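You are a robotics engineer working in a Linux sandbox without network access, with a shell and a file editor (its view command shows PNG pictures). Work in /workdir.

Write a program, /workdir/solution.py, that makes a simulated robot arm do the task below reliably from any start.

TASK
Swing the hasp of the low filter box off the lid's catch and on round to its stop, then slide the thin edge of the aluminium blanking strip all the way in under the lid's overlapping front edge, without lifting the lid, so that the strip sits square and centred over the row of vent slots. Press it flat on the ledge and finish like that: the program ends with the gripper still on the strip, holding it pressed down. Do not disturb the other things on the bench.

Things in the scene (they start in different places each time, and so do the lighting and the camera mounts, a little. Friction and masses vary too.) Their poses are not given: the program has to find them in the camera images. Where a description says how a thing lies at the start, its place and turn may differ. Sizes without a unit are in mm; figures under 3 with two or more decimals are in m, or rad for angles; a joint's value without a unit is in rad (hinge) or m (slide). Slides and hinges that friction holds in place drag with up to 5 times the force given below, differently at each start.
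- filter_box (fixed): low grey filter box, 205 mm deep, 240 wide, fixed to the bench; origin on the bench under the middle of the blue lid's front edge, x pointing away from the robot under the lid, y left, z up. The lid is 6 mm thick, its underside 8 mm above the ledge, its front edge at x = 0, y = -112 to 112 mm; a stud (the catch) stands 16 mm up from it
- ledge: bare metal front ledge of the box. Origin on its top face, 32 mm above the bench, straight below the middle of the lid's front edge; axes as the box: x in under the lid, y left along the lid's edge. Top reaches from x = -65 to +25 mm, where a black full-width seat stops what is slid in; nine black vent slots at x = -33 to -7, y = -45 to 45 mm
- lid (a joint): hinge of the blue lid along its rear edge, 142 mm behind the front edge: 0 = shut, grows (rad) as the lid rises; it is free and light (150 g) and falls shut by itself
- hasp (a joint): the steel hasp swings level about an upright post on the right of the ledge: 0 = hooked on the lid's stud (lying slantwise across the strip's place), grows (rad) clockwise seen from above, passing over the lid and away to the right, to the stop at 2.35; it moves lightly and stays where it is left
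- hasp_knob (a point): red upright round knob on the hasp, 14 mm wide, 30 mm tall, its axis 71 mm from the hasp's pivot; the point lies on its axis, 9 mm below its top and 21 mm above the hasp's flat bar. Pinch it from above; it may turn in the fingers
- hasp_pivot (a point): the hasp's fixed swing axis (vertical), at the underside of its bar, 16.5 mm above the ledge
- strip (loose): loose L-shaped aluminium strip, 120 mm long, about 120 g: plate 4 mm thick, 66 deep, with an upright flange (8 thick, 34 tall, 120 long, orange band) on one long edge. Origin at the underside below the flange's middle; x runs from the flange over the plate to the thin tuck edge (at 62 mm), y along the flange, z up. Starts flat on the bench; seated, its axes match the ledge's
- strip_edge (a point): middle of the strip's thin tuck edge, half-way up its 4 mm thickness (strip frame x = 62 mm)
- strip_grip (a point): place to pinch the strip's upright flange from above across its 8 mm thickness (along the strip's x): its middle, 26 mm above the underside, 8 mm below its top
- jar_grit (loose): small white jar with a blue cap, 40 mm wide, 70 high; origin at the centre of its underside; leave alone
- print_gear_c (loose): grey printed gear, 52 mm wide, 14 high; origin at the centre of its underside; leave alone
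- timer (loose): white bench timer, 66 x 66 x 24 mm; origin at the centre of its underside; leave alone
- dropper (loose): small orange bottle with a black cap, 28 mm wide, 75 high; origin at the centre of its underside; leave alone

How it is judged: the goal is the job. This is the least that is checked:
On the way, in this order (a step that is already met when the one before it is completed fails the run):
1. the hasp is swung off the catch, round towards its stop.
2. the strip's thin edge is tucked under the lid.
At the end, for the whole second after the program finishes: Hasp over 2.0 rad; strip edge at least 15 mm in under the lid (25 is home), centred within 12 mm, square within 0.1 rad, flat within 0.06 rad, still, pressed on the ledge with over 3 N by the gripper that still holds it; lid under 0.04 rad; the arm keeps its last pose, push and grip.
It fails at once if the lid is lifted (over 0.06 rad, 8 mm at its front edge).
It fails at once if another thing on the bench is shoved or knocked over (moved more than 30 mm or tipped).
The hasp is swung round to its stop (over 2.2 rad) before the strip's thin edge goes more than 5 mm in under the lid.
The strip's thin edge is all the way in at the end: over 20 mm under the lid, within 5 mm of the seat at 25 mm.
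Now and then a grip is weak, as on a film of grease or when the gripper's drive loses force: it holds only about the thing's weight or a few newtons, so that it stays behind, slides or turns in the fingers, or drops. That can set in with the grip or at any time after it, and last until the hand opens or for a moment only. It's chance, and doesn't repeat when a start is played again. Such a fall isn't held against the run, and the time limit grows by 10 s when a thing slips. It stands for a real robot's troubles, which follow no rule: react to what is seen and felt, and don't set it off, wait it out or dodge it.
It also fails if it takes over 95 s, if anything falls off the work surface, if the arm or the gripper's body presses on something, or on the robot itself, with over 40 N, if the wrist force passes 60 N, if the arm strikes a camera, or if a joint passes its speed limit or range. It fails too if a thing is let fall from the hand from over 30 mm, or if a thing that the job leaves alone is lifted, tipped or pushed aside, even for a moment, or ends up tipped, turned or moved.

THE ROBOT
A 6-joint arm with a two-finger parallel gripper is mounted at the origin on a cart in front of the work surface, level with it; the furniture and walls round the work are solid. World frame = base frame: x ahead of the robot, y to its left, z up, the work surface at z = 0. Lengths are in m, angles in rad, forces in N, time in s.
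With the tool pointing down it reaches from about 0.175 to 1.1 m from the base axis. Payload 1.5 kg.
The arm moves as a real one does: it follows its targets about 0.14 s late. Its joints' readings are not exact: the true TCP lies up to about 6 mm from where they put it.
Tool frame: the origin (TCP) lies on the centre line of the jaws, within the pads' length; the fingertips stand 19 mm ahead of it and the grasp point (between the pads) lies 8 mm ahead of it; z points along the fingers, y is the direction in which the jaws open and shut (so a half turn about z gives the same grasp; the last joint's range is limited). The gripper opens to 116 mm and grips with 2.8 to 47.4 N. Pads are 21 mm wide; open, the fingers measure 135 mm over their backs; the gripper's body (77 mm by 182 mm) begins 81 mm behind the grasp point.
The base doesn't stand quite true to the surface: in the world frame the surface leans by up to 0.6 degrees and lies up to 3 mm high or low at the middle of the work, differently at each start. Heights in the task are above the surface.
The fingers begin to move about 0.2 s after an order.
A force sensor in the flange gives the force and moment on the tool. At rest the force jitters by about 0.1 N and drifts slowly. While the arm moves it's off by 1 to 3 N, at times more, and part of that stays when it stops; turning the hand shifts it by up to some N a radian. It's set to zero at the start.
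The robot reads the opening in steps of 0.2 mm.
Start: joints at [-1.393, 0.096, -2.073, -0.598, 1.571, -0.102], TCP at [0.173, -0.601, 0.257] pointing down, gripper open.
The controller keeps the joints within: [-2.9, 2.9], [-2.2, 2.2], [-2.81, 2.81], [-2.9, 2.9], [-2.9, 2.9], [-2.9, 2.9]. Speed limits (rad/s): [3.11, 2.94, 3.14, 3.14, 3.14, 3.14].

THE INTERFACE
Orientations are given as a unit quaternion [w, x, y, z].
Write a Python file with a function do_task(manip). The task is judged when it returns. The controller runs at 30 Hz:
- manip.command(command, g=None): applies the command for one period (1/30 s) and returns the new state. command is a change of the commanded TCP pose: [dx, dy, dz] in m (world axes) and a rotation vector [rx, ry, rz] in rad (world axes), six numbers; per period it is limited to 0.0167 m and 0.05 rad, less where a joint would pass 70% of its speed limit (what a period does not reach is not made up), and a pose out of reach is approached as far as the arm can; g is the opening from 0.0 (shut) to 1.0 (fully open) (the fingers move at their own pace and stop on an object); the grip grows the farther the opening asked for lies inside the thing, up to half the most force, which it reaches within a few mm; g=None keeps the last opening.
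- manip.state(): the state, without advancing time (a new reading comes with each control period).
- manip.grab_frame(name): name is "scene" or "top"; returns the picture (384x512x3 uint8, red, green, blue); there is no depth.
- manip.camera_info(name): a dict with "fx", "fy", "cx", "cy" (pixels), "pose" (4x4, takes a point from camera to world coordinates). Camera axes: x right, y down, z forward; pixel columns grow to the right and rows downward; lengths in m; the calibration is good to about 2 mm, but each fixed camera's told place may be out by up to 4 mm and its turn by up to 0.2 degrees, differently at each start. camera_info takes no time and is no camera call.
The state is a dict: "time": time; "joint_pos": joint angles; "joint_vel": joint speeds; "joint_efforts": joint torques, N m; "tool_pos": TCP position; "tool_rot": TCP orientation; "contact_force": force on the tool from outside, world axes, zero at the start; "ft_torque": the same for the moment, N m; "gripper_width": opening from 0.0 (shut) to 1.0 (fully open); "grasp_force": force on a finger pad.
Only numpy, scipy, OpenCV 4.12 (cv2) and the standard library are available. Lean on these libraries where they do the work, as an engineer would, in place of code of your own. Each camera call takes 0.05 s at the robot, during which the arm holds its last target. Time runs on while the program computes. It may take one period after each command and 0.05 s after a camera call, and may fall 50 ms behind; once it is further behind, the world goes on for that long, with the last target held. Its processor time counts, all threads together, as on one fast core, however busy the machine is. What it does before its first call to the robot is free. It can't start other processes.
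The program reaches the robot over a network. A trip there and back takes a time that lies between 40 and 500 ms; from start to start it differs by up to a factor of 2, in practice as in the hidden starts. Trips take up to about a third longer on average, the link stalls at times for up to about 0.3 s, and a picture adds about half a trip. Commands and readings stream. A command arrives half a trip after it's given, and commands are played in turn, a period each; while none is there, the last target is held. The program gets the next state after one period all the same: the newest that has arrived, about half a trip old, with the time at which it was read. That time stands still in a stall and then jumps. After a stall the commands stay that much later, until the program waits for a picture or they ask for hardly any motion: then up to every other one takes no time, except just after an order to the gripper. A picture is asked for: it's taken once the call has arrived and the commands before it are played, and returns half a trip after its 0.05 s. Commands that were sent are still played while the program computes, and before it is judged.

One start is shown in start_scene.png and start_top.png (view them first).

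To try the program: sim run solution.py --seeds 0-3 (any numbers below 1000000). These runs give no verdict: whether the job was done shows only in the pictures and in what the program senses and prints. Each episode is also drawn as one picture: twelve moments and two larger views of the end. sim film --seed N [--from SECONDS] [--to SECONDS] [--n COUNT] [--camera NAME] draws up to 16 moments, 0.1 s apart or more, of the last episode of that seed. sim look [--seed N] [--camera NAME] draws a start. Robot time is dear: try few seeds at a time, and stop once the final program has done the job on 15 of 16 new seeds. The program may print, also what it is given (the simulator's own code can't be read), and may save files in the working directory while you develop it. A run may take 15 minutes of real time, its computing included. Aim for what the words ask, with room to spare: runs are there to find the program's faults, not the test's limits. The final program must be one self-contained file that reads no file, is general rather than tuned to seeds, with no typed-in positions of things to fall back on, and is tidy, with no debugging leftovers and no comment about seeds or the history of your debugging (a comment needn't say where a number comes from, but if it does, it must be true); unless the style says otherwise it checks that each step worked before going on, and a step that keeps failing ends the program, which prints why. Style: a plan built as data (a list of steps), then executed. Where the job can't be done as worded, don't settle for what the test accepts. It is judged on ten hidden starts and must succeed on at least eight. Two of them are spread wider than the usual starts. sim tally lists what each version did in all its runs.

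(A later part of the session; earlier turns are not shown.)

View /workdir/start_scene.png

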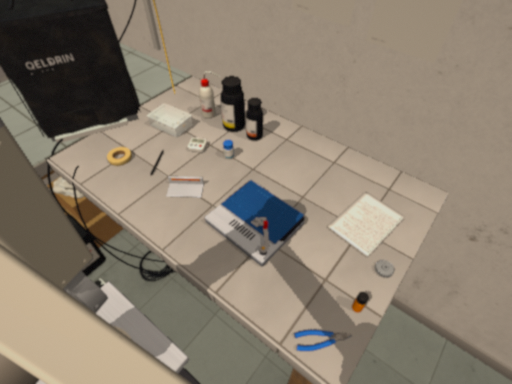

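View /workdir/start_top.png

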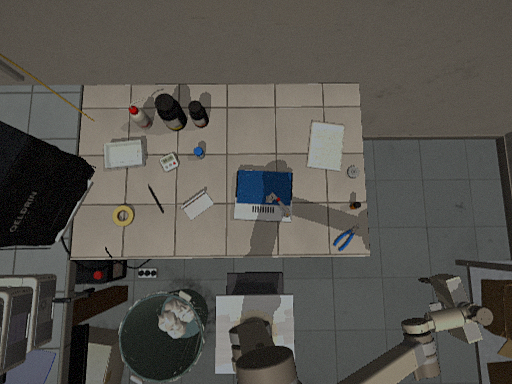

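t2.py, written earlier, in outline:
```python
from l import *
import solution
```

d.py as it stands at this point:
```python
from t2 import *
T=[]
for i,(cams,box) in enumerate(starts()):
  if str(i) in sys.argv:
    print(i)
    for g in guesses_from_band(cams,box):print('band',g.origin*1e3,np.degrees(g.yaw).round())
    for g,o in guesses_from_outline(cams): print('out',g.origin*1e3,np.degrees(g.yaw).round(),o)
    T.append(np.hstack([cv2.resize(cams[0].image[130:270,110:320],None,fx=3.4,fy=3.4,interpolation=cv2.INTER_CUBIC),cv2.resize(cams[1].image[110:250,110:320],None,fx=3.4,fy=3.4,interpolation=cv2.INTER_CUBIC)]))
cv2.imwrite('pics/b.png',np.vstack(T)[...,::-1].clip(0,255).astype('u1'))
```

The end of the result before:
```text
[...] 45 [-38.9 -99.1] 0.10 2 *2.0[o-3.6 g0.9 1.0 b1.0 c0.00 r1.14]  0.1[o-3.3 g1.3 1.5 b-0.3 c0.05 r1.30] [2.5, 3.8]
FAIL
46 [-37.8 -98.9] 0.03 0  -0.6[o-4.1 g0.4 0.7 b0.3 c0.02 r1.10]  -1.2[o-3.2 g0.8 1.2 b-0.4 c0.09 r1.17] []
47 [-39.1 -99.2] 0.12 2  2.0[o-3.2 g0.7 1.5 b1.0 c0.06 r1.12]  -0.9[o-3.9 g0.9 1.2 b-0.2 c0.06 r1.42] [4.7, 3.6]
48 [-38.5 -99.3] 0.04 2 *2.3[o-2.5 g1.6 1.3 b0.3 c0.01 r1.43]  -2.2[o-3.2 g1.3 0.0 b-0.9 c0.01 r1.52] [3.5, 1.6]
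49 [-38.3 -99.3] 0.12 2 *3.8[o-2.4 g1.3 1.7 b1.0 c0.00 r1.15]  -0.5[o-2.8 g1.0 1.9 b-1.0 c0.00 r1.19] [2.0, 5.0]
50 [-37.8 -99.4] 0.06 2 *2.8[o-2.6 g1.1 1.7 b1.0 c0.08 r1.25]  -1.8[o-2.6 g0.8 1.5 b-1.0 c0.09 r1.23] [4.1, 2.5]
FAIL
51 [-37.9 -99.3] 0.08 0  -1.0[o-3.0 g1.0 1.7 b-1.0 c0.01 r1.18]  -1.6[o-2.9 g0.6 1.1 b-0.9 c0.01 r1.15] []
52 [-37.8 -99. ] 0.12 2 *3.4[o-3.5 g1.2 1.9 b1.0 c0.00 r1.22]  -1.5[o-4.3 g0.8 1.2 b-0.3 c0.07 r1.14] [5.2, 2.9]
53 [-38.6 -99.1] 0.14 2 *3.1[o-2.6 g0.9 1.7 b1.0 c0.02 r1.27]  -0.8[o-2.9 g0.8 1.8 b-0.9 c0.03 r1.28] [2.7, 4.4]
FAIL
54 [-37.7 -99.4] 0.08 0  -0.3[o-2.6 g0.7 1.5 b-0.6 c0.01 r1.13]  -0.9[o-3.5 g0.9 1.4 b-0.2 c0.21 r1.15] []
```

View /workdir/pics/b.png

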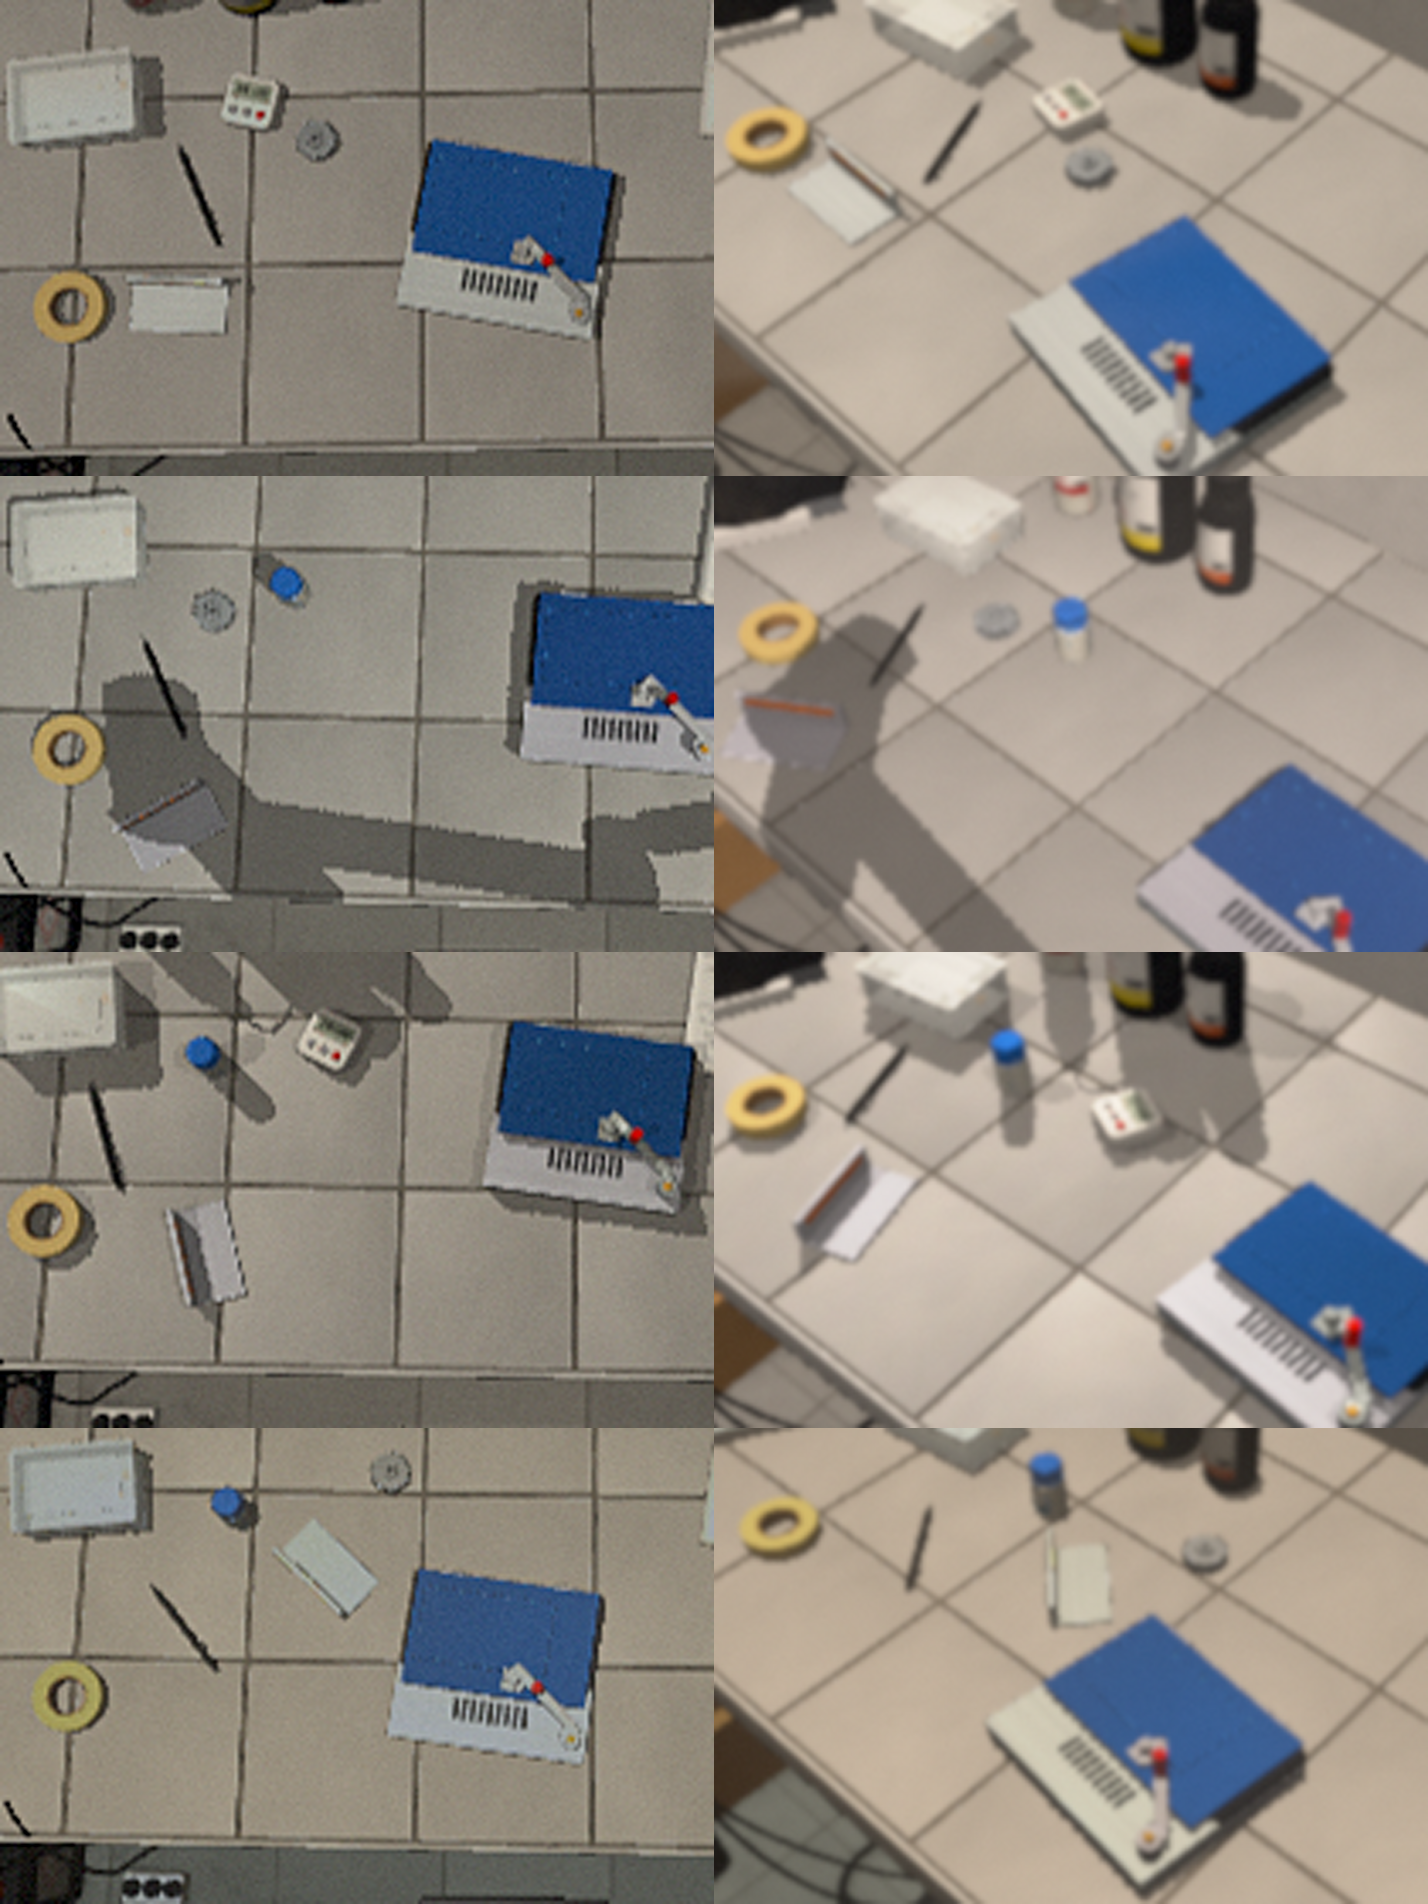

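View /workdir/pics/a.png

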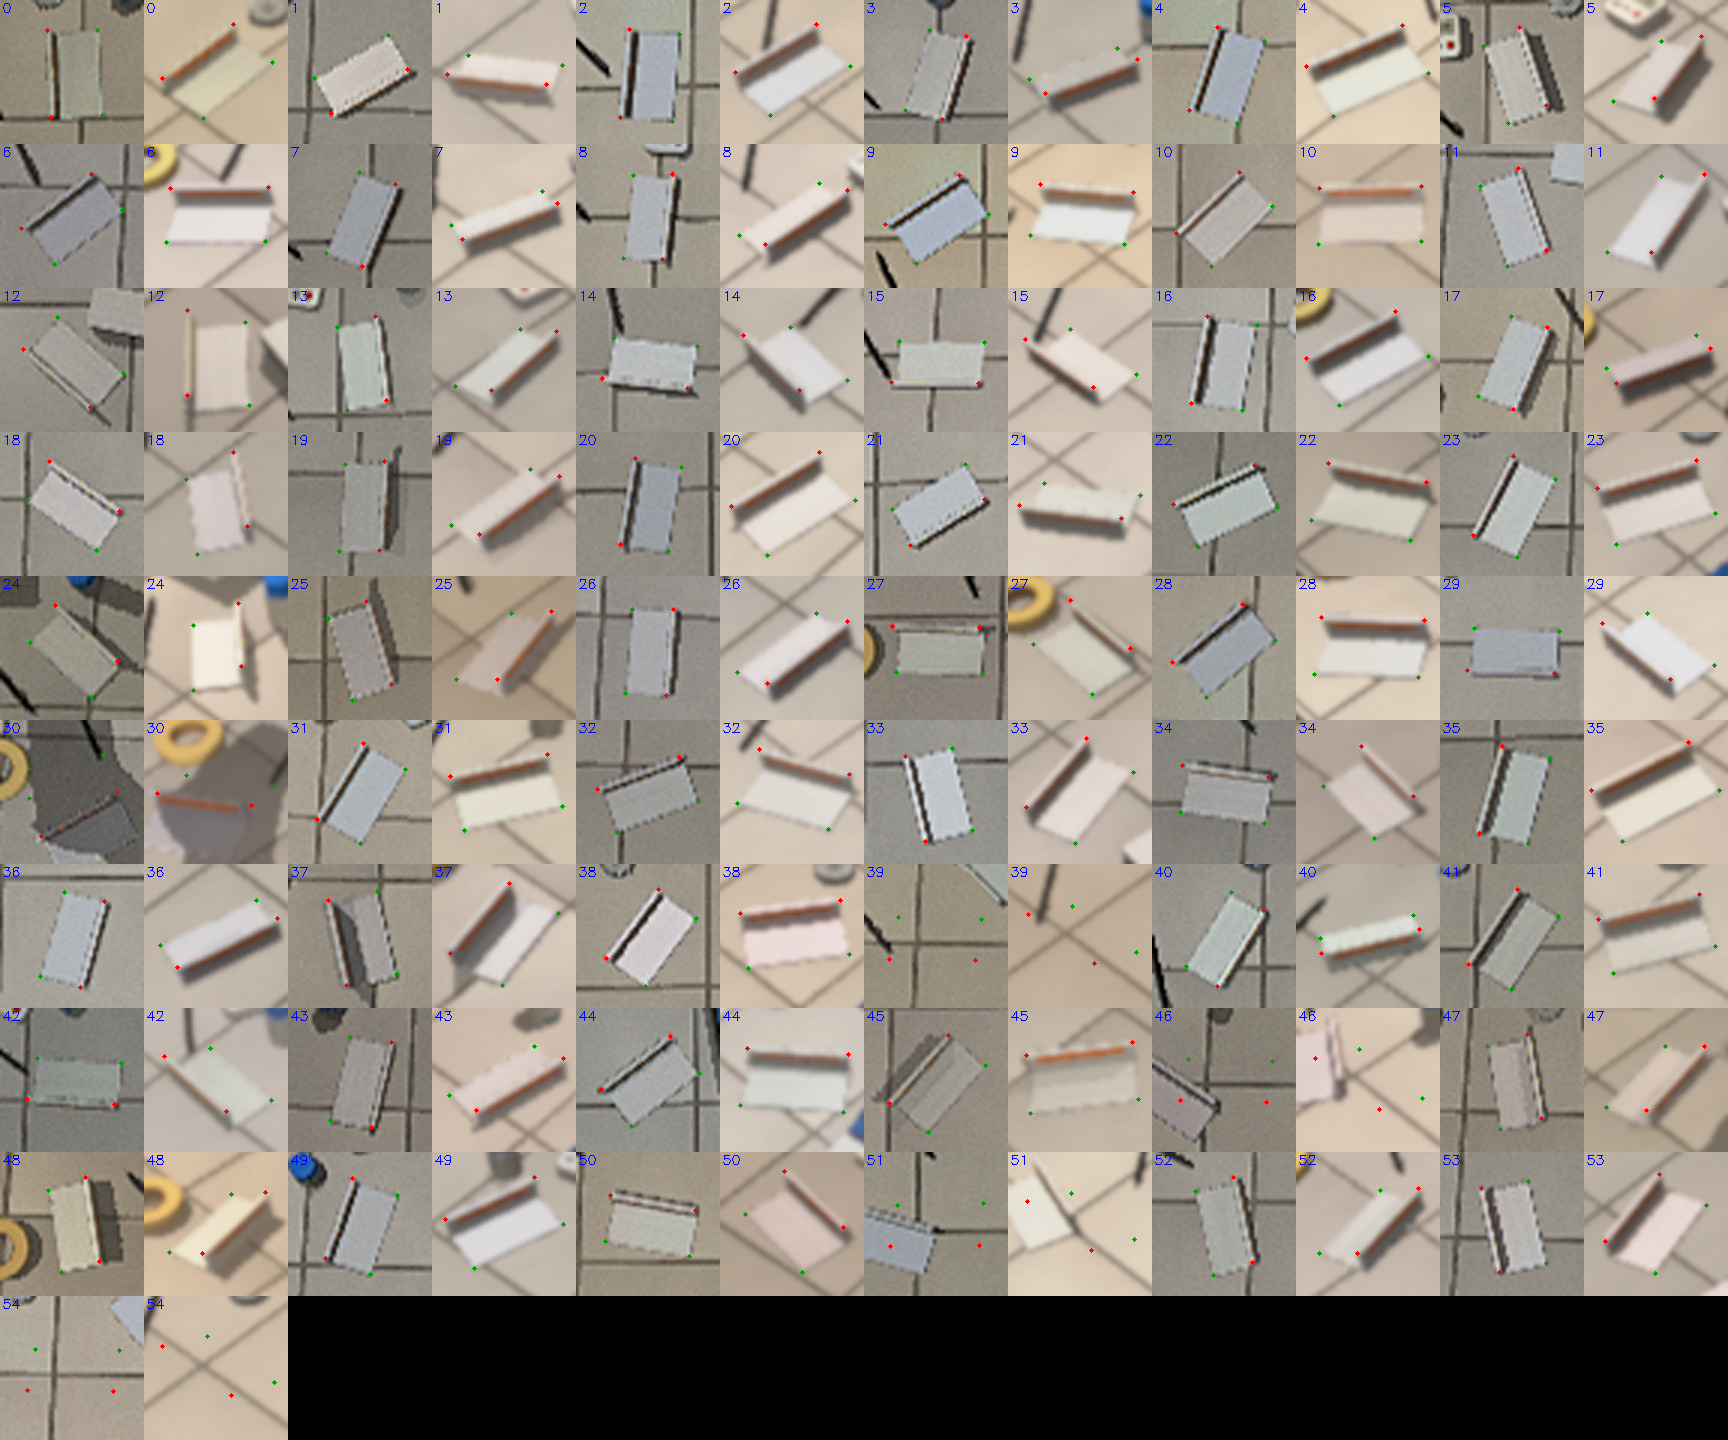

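```bash
cd /workdir; cat > t3.py <<'E'
from t2 import *
def chroma(im):
    l=np.log(im+10);return l-l.mean(-1,keepdims=True)
def metal_maps(cams,box):
    led=box.to_world(grid(np.linspace(-0.058, -0.042, 4), np.linspace(-0.05, 0.10, 20), LEDGE_Z))
    bench=grid(np.arange(.34,.8,.01),np.arange(-.4,.5,.01),0)
    out=[];N=[]
    for c in cams:
        ch=chroma(c.image);d=np.median(c.sample(ch,led),(0,1))-np.median(c.sample(ch,bench),(0,1))
        out.append((ch@d).astype('f4'));N.append(d@d)
    return [o/(sum(N)+1e-4) for o in out],np.sqrt(N)
def cue(cams,maps,S):
    ins=grid(np.linspace(.022,.055,6),np.linspace(-.05,.05,12),.004)
    zs=[grid(np.linspace(.072,.085,3),np.linspace(-.05,.05,12),0),grid(np.linspace(-.06,-.025,5),np.linspace(-.05,.05,12),0),grid(np.linspace(.02,.055,6),np.linspace(.07,.085,3),0),grid(np.linspace(.02,.055,6),-np.linspace(.07,.085,3),0)]
    f=lambda P:sum(np.median(c.sample(m,S.to_world(P))) for c,m in zip(cams,maps))
    return f(ins)-np.array([f(z) for z in zs])
if __name__=='__main__':
 np.set_printoptions(precision=2)
 for i,(cams,box) in enumerate(starts()):
    maps,N=metal_maps(cams,box)
    led=np.median(cams[0].sample(cams[0].image,box.to_world(grid(np.linspace(-.058,-.042,4),np.linspace(-.05,.1,20),.032))).reshape(-1,3),0)
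    rows=[]
    for g,o in guesses_from_outline(cams)+[(g,0) for g in guesses_from_band(cams,box)]:
        s,F=fit_strip(cams,g,led);q=cue(cams,maps,F);rows.append((np.mean(q.clip(-1,1)),q,o,s,F))
    rows.sort(key=lambda r:-r[0]);keep=[]
    for r in rows:
        if not any(same_place(r[4],k[4],.012) for k in keep):keep.append(r)
    print(i,N,*['| %.2f %s o%.1f s%.1f (%d %d %d)'%(r[0],r[1].round(1),r[2],r[3],*r[4].origin[:2]*1e3,np.degrees(r[4].yaw)%360) for r in keep[:3]])
E
OMP_NUM_THREADS=1 python3 t3.py; python3 d.py 46 51 54 >/dev/null
```

View /workdir/pics/b.png

```text
0 [0.04 0.04] | 1.00 [1.4 1.  1.  1. ] o-3.4 s0.2 (588 303 92) | 0.99 [1. 1. 1. 1.] o0.0 s4.5 (586 370 273) | 0.24 [ 0.  -0.1 12.2  0. ] o-4.3 s-2.0 (582 -385 167)
1 [0.02 0.04] | 0.86 [0.8 0.9 1.  0.8] o0.0 s5.1 (554 244 31) | 0.05 [0.  0.  0.  0.1] o-4.0 s-0.7 (609 276 210) | -0.03 [-0.1 -0.   0.   0. ] o-4.0 s0.6 (592 -317 271)
2 [0.12 0.12] | 0.96 [1.  1.  0.9 1. ] o-2.7 s4.7 (544 416 265) | 0.95 [0.9 1.  1.  0.9] o-3.0 s0.7 (538 349 85) | 0.12 [ 0.4 -0.   0.1  0. ] o-4.0 s-0.4 (807 405 332)
3 [0.04 0.04] | 0.97 [0.9 1.  1.  1. ] o0.0 s4.9 (576 299 74) | 0.43 [ 2.1 -0.   0.6  0.1] o-4.5 s0.0 (814 408 335) | 0.19 [  1.  -22.4  -0.    0.8] o-4.5 s-0.9 (514 -36 181)
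4 [0.17 0.1 ] | 0.98 [1.1 1.1 1.1 0.9] o0.0 s4.8 (496 373 253) | 0.93 [0.8 1.  0.9 1.1] o-3.0 s0.6 (476 310 72) | 0.40 [0.3 0.1 2.4 0.2] o-4.1 s-1.1 (800 398 269)
5 [0.05 0.06] | 0.96 [1.  0.9 1.  0.9] o0.0 s4.7 (643 263 108) | 0.91 [0.8 0.9 0.9 1. ] o-3.1 s-0.9 (618 337 289) | 0.03 [ 0.2  0.   0.  -0.1] o-3.8 s-0.5 (827 393 185)
6 [0.07 0.07] | 0.90 [0.9 0.8 1.  0.9] o0.0 s4.7 (507 420 220) | 0.88 [0.8 0.9 0.9 1. ] o-3.1 s0.7 (455 376 40) | -0.02 [-0.1 -0.1  0.   0. ] o-4.1 s-1.6 (606 409 192)
7 [0.09 0.07] | 0.94 [0.9 1.  0.9 0.9] o-2.5 s5.3 (547 314 69) | -0.02 [-0.  -0.   0.  -0.1] o-3.6 s-0.6 (593 -383 89) | -0.03 [-0.  -0.  -0.1 -0. ] o-3.7 s-0.1 (593 -316 269)
8 [0.1  0.06] | 0.97 [0.9 1.  1.  1. ] o0.0 s5.4 (528 312 86) | -0.01 [-0. -0.  0. -0.] o-3.4 s1.4 (599 -385 93) | -0.04 [-0.  -0.1 -0.1  0.1] o-3.9 s-0.1 (598 -328 271)
9 [0.21 0.16] | 0.98 [1.1 0.9 1.  1.1] o-2.0 s4.2 (579 409 213) | 0.97 [0.9 1.1 1.1 1.1] o-2.5 s0.8 (523 374 33) | 0.05 [-0.  -0.1  0.1  0.2] o-4.3 s-1.3 (814 409 102)
10 [0.06 0.06] | 0.94 [0.9 0.9 0.9 0.9] o-2.3 s4.8 (563 289 223) | 0.84 [0.5 0.9 1.  0.9] o-2.9 s0.8 (515 242 43) | 0.19 [ 0.9 -9.9 -0.1  0.9] o-4.6 s-1.3 (589 48 170)
11 [0.07 0.07] | 0.99 [1. 1. 1. 1.] o-2.0 s4.3 (451 205 111) | 0.98 [1.  1.  0.9 1. ] o-3.8 s-1.0 (423 271 295) | 0.25 [ 0.  -0.   2.8 -0. ] o-4.5 s-1.0 (798 400 267)
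12 [0.03 0.03] | 0.93 [0.9 0.9 0.9 0.9] o-3.0 s2.9 (419 209 320) | 0.65 [ 0.8 -0.   0.9  0.9] o-2.7 s1.2 (472 166 140) | 0.08 [0.  0.  0.2 0.1] o-3.6 s0.2 (593 -384 87)
13 [0.05 0.05] | 0.99 [1.  1.  1.1 1. ] o-2.0 s5.3 (604 268 97) | 0.97 [1. 1. 1. 1.] o-3.2 s-0.9 (595 333 275) | 0.22 [-6.3  1.   1.  -0.1] o-4.4 s-1.2 (515 56 349)
14 [0.07 0.07] | 0.98 [1. 1. 1. 1.] o-2.1 s2.7 (508 283 352) | 0.95 [0.9 1.  1.  0.9] o-3.2 s-0.5 (577 274 172) | 0.01 [ 0.1  0.  -0.1  0.1] o-4.5 s-2.7 (670 412 13)
15 [0.07 0.04] | 0.76 [0.8 0.8 0.7 0.8] o0.0 s4.4 (487 320 1) | 0.75 [0.8 0.7 0.8 0.7] o-3.6 s-1.1 (555 322 176) | 0.03 [0.  0.  0.  0.1] o-3.9 s-2.8 (462 -369 358)
16 [0.06 0.06] | 1.00 [1. 1. 1. 1.] o-3.0 s4.8 (474 420 262) | 0.93 [0.7 1.  1.  1. ] o-3.1 s0.9 (465 352 82) | 0.03 [-0.9  4.2 -0.   0. ] o-4.0 s-1.1 (470 491 275)
17 [0.15 0.09] | 0.85 [0.8 0.9 0.9 0.9] o-2.4 s5.2 (515 373 70) | 0.22 [ 1.  -4.8 -0.   1. ] o-4.3 s-1.3 (518 56 169) | 0.00 [ 0. -0.  0. -0.] o-3.3 s0.4 (596 -388 89)
18 [0.04 0.04] | 1.00 [1.  1.  1.  1.1] o-2.3 s2.3 (537 243 144) | 1.00 [1.  1.  1.1 1. ] o-3.5 s0.2 (481 285 324) | 0.23 [  1.  -11.6  -0.    1. ] o-3.9 s-1.4 (594 48 178)
19 [0.04 0.04] | 1.00 [1. 1. 1. 1.] o0.0 s5.0 (482 288 90) | 0.27 [  1.1 -14.5   1.    0.1] o-4.3 s-2.1 (604 -168 177) | 0.01 [ 0.1 -0.   7.8 -5.3] o-4.2 s-0.7 (819 417 246)
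20 [0.11 0.08] | 0.96 [1.1 1.  0.9 0.9] o-3.0 s0.7 (501 156 81) | 0.94 [0.9 0.9 0.9 0.9] o-2.8 s5.0 (511 224 261) | 0.07 [0.  0.  0.  0.3] o-4.3 s-3.2 (813 157 100)
21 [0.09 0.05] | 0.96 [1.  0.9 1.  1. ] o0.0 s4.7 (472 232 30) | 0.93 [0.9 0.9 0.9 0.9] o-3.7 s-1.3 (528 265 210) | -0.01 [ 0.   0.   0.1 -0.1] o-3.9 s-0.5 (819 401 178)
22 [0.07 0.04] | 1.00 [1.4 1.  1.  1. ] o-2.4 s0.6 (373 296 27) | 0.99 [1. 1. 1. 1.] o0.0 s5.2 (433 327 207) | 0.00 [ 0.1  0.   0.1 -0.1] o-3.7 s-0.6 (814 397 180)
23 [0.09 0.05] | 0.75 [0.8 0.7 0.7 0.7] o-2.0 s5.0 (565 219 245) | 0.71 [0.7 0.8 0.7 0.7] o-2.6 s0.5 (538 158 65) | 0.27 [-7.3  1.   1.   0.1] o-4.1 s-1.4 (433 48 356)
24 [0.03 0.06] | 1.00 [1.1 1.1 1.1 1. ] o-2.3 s2.8 (625 334 139) | 1.00 [1.  1.1 1.  1. ] o-2.9 s0.4 (580 375 319) | 0.08 [0.1 0.  0.1 0.1] o-3.8 s-1.1 (844 184 269)
25 [0.08 0.08] | 0.95 [1.  1.  1.  0.9] o-2.4 s4.5 (548 248 106) | 0.93 [0.9 1.  0.8 1. ] o-3.3 s-1.1 (528 312 287) | 0.25 [ 1.  -8.6  0.1  1. ] o-3.9 s-0.7 (445 9 182)
26 [0.06 0.05] | 0.99 [1. 1. 1. 1.] o-2.2 s5.8 (479 232 88) | 0.98 [0.9 1.  1.  1. ] o-3.2 s-1.7 (476 306 276) | 0.34 [0.3 0.3 0.5 0.3] o-3.9 s-1.0 (826 286 249)
27 [0.05 0.05] | 0.99 [1.  1.  1.1 1. ] o-2.5 s2.6 (510 416 178) | 0.98 [1.1 1.  1.  1.1] o-2.4 s0.4 (441 418 358) | 0.05 [ 0.1  0.  -0.   0.1] o-4.0 s-2.4 (460 -369 11)
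28 [0.12 0.11] | 0.87 [0.8 0.9 0.9 0.9] o-3.0 s4.7 (426 387 220) | 0.83 [0.7 0.9 0.9 0.9] o-3.5 s0.5 (373 344 40) | 0.12 [0.2 0.  0.1 0.1] o-4.2 s-1.4 (592 394 180)
29 [0.1 0.1] | 0.97 [1. 1. 1. 1.] o-2.6 s3.1 (486 215 357) | 0.97 [1. 1. 1. 1.] o-4.0 s-0.4 (558 215 179) | -0.12 [ 0.   0.  -0.5  0. ] o-3.7 s-1.8 (590 397 269)
30 [0.07 0.06] | 0.74 [0.9 0.9 1.  0.2] o0.0 s1.9 (422 420 212) | 0.10 [0.1 0.1 0.1 0.2] o-4.1 s-0.6 (344 -118 280) | 0.07 [ 0.1  0.2 -0.   0. ] o-4.2 s0.4 (312 -33 352)
31 [0.13 0.06] | 1.00 [1. 1. 1. 1.] o-2.1 s5.0 (574 301 242) | 0.98 [0.9 1.  1.  1. ] o-2.8 s0.8 (545 242 62) | 0.23 [ 1. -5. -0.  1.] o-4.2 s-1.9 (523 56 186)
32 [0.06 0.06] | 0.94 [1.8 0.9 0.9 0.9] o-3.0 s0.4 (446 280 22) | 0.92 [0.9 0.9 0.9 0.9] o-2.7 s4.5 (508 304 202) | 0.03 [ 0.1  0.  -0.  -0. ] o-4.2 s-1.1 (799 257 93)
33 [0.06 0.04] | 0.97 [1.4 1.  1.  1. ] o-2.2 s0.5 (490 189 102) | 0.95 [0.9 0.9 1.  1. ] o0.0 s5.5 (474 253 283) | 0.08 [ 0.1 -0.   0.2  0. ] o-4.2 s-1.3 (596 -425 177)
34 [0.04 0.04] | 0.96 [0.9 1.  1.  1. ] o-2.5 s0.0 (505 364 351) | 0.95 [1.  1.  1.  0.9] o-2.3 s4.7 (568 353 172) | 0.21 [0.1 0.4 0.2 0.2] o-3.3 s-0.1 (307 -201 15)
35 [0.07 0.07] | 1.00 [1.1 1.1 1.1 1.1] o-2.2 s4.7 (453 331 255) | 0.97 [0.9 1.1 1.1 1.1] o-2.7 s1.0 (435 265 74) | 0.01 [ 0.  0.  0. -0.] o-4.2 s-1.8 (785 321 290)
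36 [0.08 0.09] | 0.95 [0.9 0.9 0.9 1. ] o-2.4 s5.5 (434 193 75) | 0.91 [0.9 0.9 0.9 0.9] o-3.9 s-1.1 (452 254 254) | -0.10 [ 0.   1.3 -0.7 -0.7] o-4.0 s-1.0 (312 -430 0)
37 [0.06 0.07] | 1.00 [1.1 1.  1.1 1.1] o-4.1 s2.9 (439 381 285) | 0.01 [ 0. -0.  0.  0.] o-4.2 s-0.9 (463 -379 0) | 0.01 [ 0. -0.  0.  0.] o-3.6 s0.5 (596 -382 88)
38 [0.11 0.09] | 0.77 [0.8 0.8 0.8 0.8] o-2.0 s4.7 (618 220 233) | 0.67 [0.4 0.8 0.8 0.7] o-2.6 s0.2 (578 167 53) | 0.02 [ 0.5 -0.6  0.1  0. ] o-4.2 s-0.2 (814 409 329)
39 [0.16 0.06] | 0.72 [0.7 0.7 0.7 0.7] o-3.1 s0.5 (626 254 316) | 0.69 [0.7 0.7 0.7 0.7] o-3.6 s0.6 (676 209 138) | -0.02 [-0.   0.  -0.1  0. ] o-3.7 s-0.1 (590 -319 270)
40 [0.06 0.06] | 0.91 [0.9 0.9 0.9 0.9] o0.0 s5.1 (549 355 59) | 0.50 [0.5 0.5 0.5 0.5] o-4.2 s-0.7 (582 415 239) | 0.13 [0.2 0.1 0.2 0.1] o-3.8 s-0.8 (358 -12 184)
41 [0.04 0.04] | 1.00 [1. 1. 1. 1.] o0.0 s4.4 (558 304 237) | 0.85 [0.4 1.  1.  1. ] o-3.6 s0.4 (517 245 56) | 0.01 [-0.  0. -0.  0.] o-4.0 s0.5 (597 -315 270)
42 [0.04 0.04] | 0.96 [0.9 0.9 1.1 0.9] o-2.9 s3.8 (521 261 355) | 0.94 [0.9 0.9 0.9 1. ] o-4.2 s-0.8 (587 259 179) | 0.51 [0.9 0.  1.  0.1] o-4.7 s-0.0 (812 410 335)
43 [0.05 0.06] | 0.93 [0.9 1.  0.9 0.9] o0.0 s4.9 (557 152 79) | 0.16 [  0.9 -11.   -0.1   0.9] o-4.2 s-1.2 (495 44 169) | 0.12 [-0.  -0.   0.7 -0.2] o-4.2 s-1.6 (788 322 294)
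44 [0.04 0.05] | 0.95 [0.9 1.  1.  1. ] o-3.1 s0.5 (529 158 36) | 0.93 [1.  0.9 0.9 0.9] o-2.6 s4.6 (583 199 217) | 0.23 [  1.  -13.1  -0.    1. ] o-4.4 s-1.2 (536 39 189)
45 [0.03 0.03] | 0.97 [1. 1. 1. 1.] o-3.6 s3.8 (443 287 228) | -0.10 [ 0.   0.   0.5 -2.2] o-3.7 s-0.3 (812 266 270) | -0.24 [ -0.  -31.8   0.    0.1] o-2.8 s0.6 (597 -249 271)
46 [0.06 0.07] | 0.92 [0.9 0.9 0.9 0.9] o-4.1 s1.5 (530 360 145) | 0.17 [ 0.  -0.  -0.   0.7] o-4.5 s-2.1 (460 -366 1) | -0.00 [ 0. -0. -0.  0.] o-4.2 s-2.9 (527 -372 170)
47 [0.05 0.04] | 0.95 [1.  1.  1.  0.9] o0.0 s4.7 (578 229 102) | 0.95 [0.9 1.  0.9 1. ] o-4.2 s-0.8 (562 305 283) | 0.09 [0.2 0.1 0.  0.1] o-4.3 s0.5 (456 -264 166)
48 [0.04 0.08] | 0.83 [0.9 0.8 0.8 0.8] o-2.5 s3.5 (519 413 103) | 0.82 [0.6 2.  0.8 0.8] o-3.2 s-0.6 (504 480 282) | 0.17 [ 0.9 -8.4 -0.1  0.9] o-4.3 s-1.0 (439 55 189)
49 [0.08 0.08] | 1.00 [1. 1. 1. 1.] o0.0 s5.0 (594 281 254) | 0.97 [0.9 1.  1.  1. ] o-2.8 s0.9 (576 217 74) | -0.10 [-0.  -0.  -0.5  0.1] o-4.2 s-2.5 (688 400 8)
50 [0.13 0.05] | 0.69 [0.7 0.7 0.7 0.7] o0.0 s4.1 (606 216 169) | 0.68 [0.7 0.7 0.7 0.7] o-2.6 s-0.5 (540 228 349) | -0.16 [ 0.   0.  -0.6 -0. ] o-3.4 s-0.8 (465 -382 94)
51 [0.13 0.08] | 1.00 [1. 1. 1. 1.] o-3.0 s0.5 (540 361 163) | 1.00 [1. 1. 1. 1.] o-2.9 s-0.1 (475 381 343) | -0.00 [ 0.   0.   0.1 -0.1] o-3.6 s-0.1 (809 397 179)
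52 [0.05 0.05] | 0.96 [1.  1.  1.  0.9] o-3.5 s5.1 (497 331 105) | 0.37 [ 1.6 -0.   0.4  0.1] o-4.6 s-0.3 (810 405 334) | 0.04 [ 0.1  0.  -0.   0.1] o-4.5 s-2.6 (600 -365 191)
53 [0.05 0.04] | 0.86 [0.9 0.9 0.8 0.9] o-2.6 s4.4 (537 277 285) | 0.81 [0.8 0.8 0.8 0.8] o-2.9 s0.6 (555 210 103) | 0.25 [ 0.  -0.   2.5  0. ] o-3.0 s-0.8 (597 -382 179)
54 [0.15 0.1 ] | 0.94 [0.9 1.  0.9 1. ] o-2.6 s0.9 (620 171 131) | 0.94 [0.9 0.9 0.9 0.9] o-3.7 s-0.5 (581 221 308) | -0.05 [ 0.1  0.   0.1 -0.4] o-3.5 s0.9 (592 -387 90)
```

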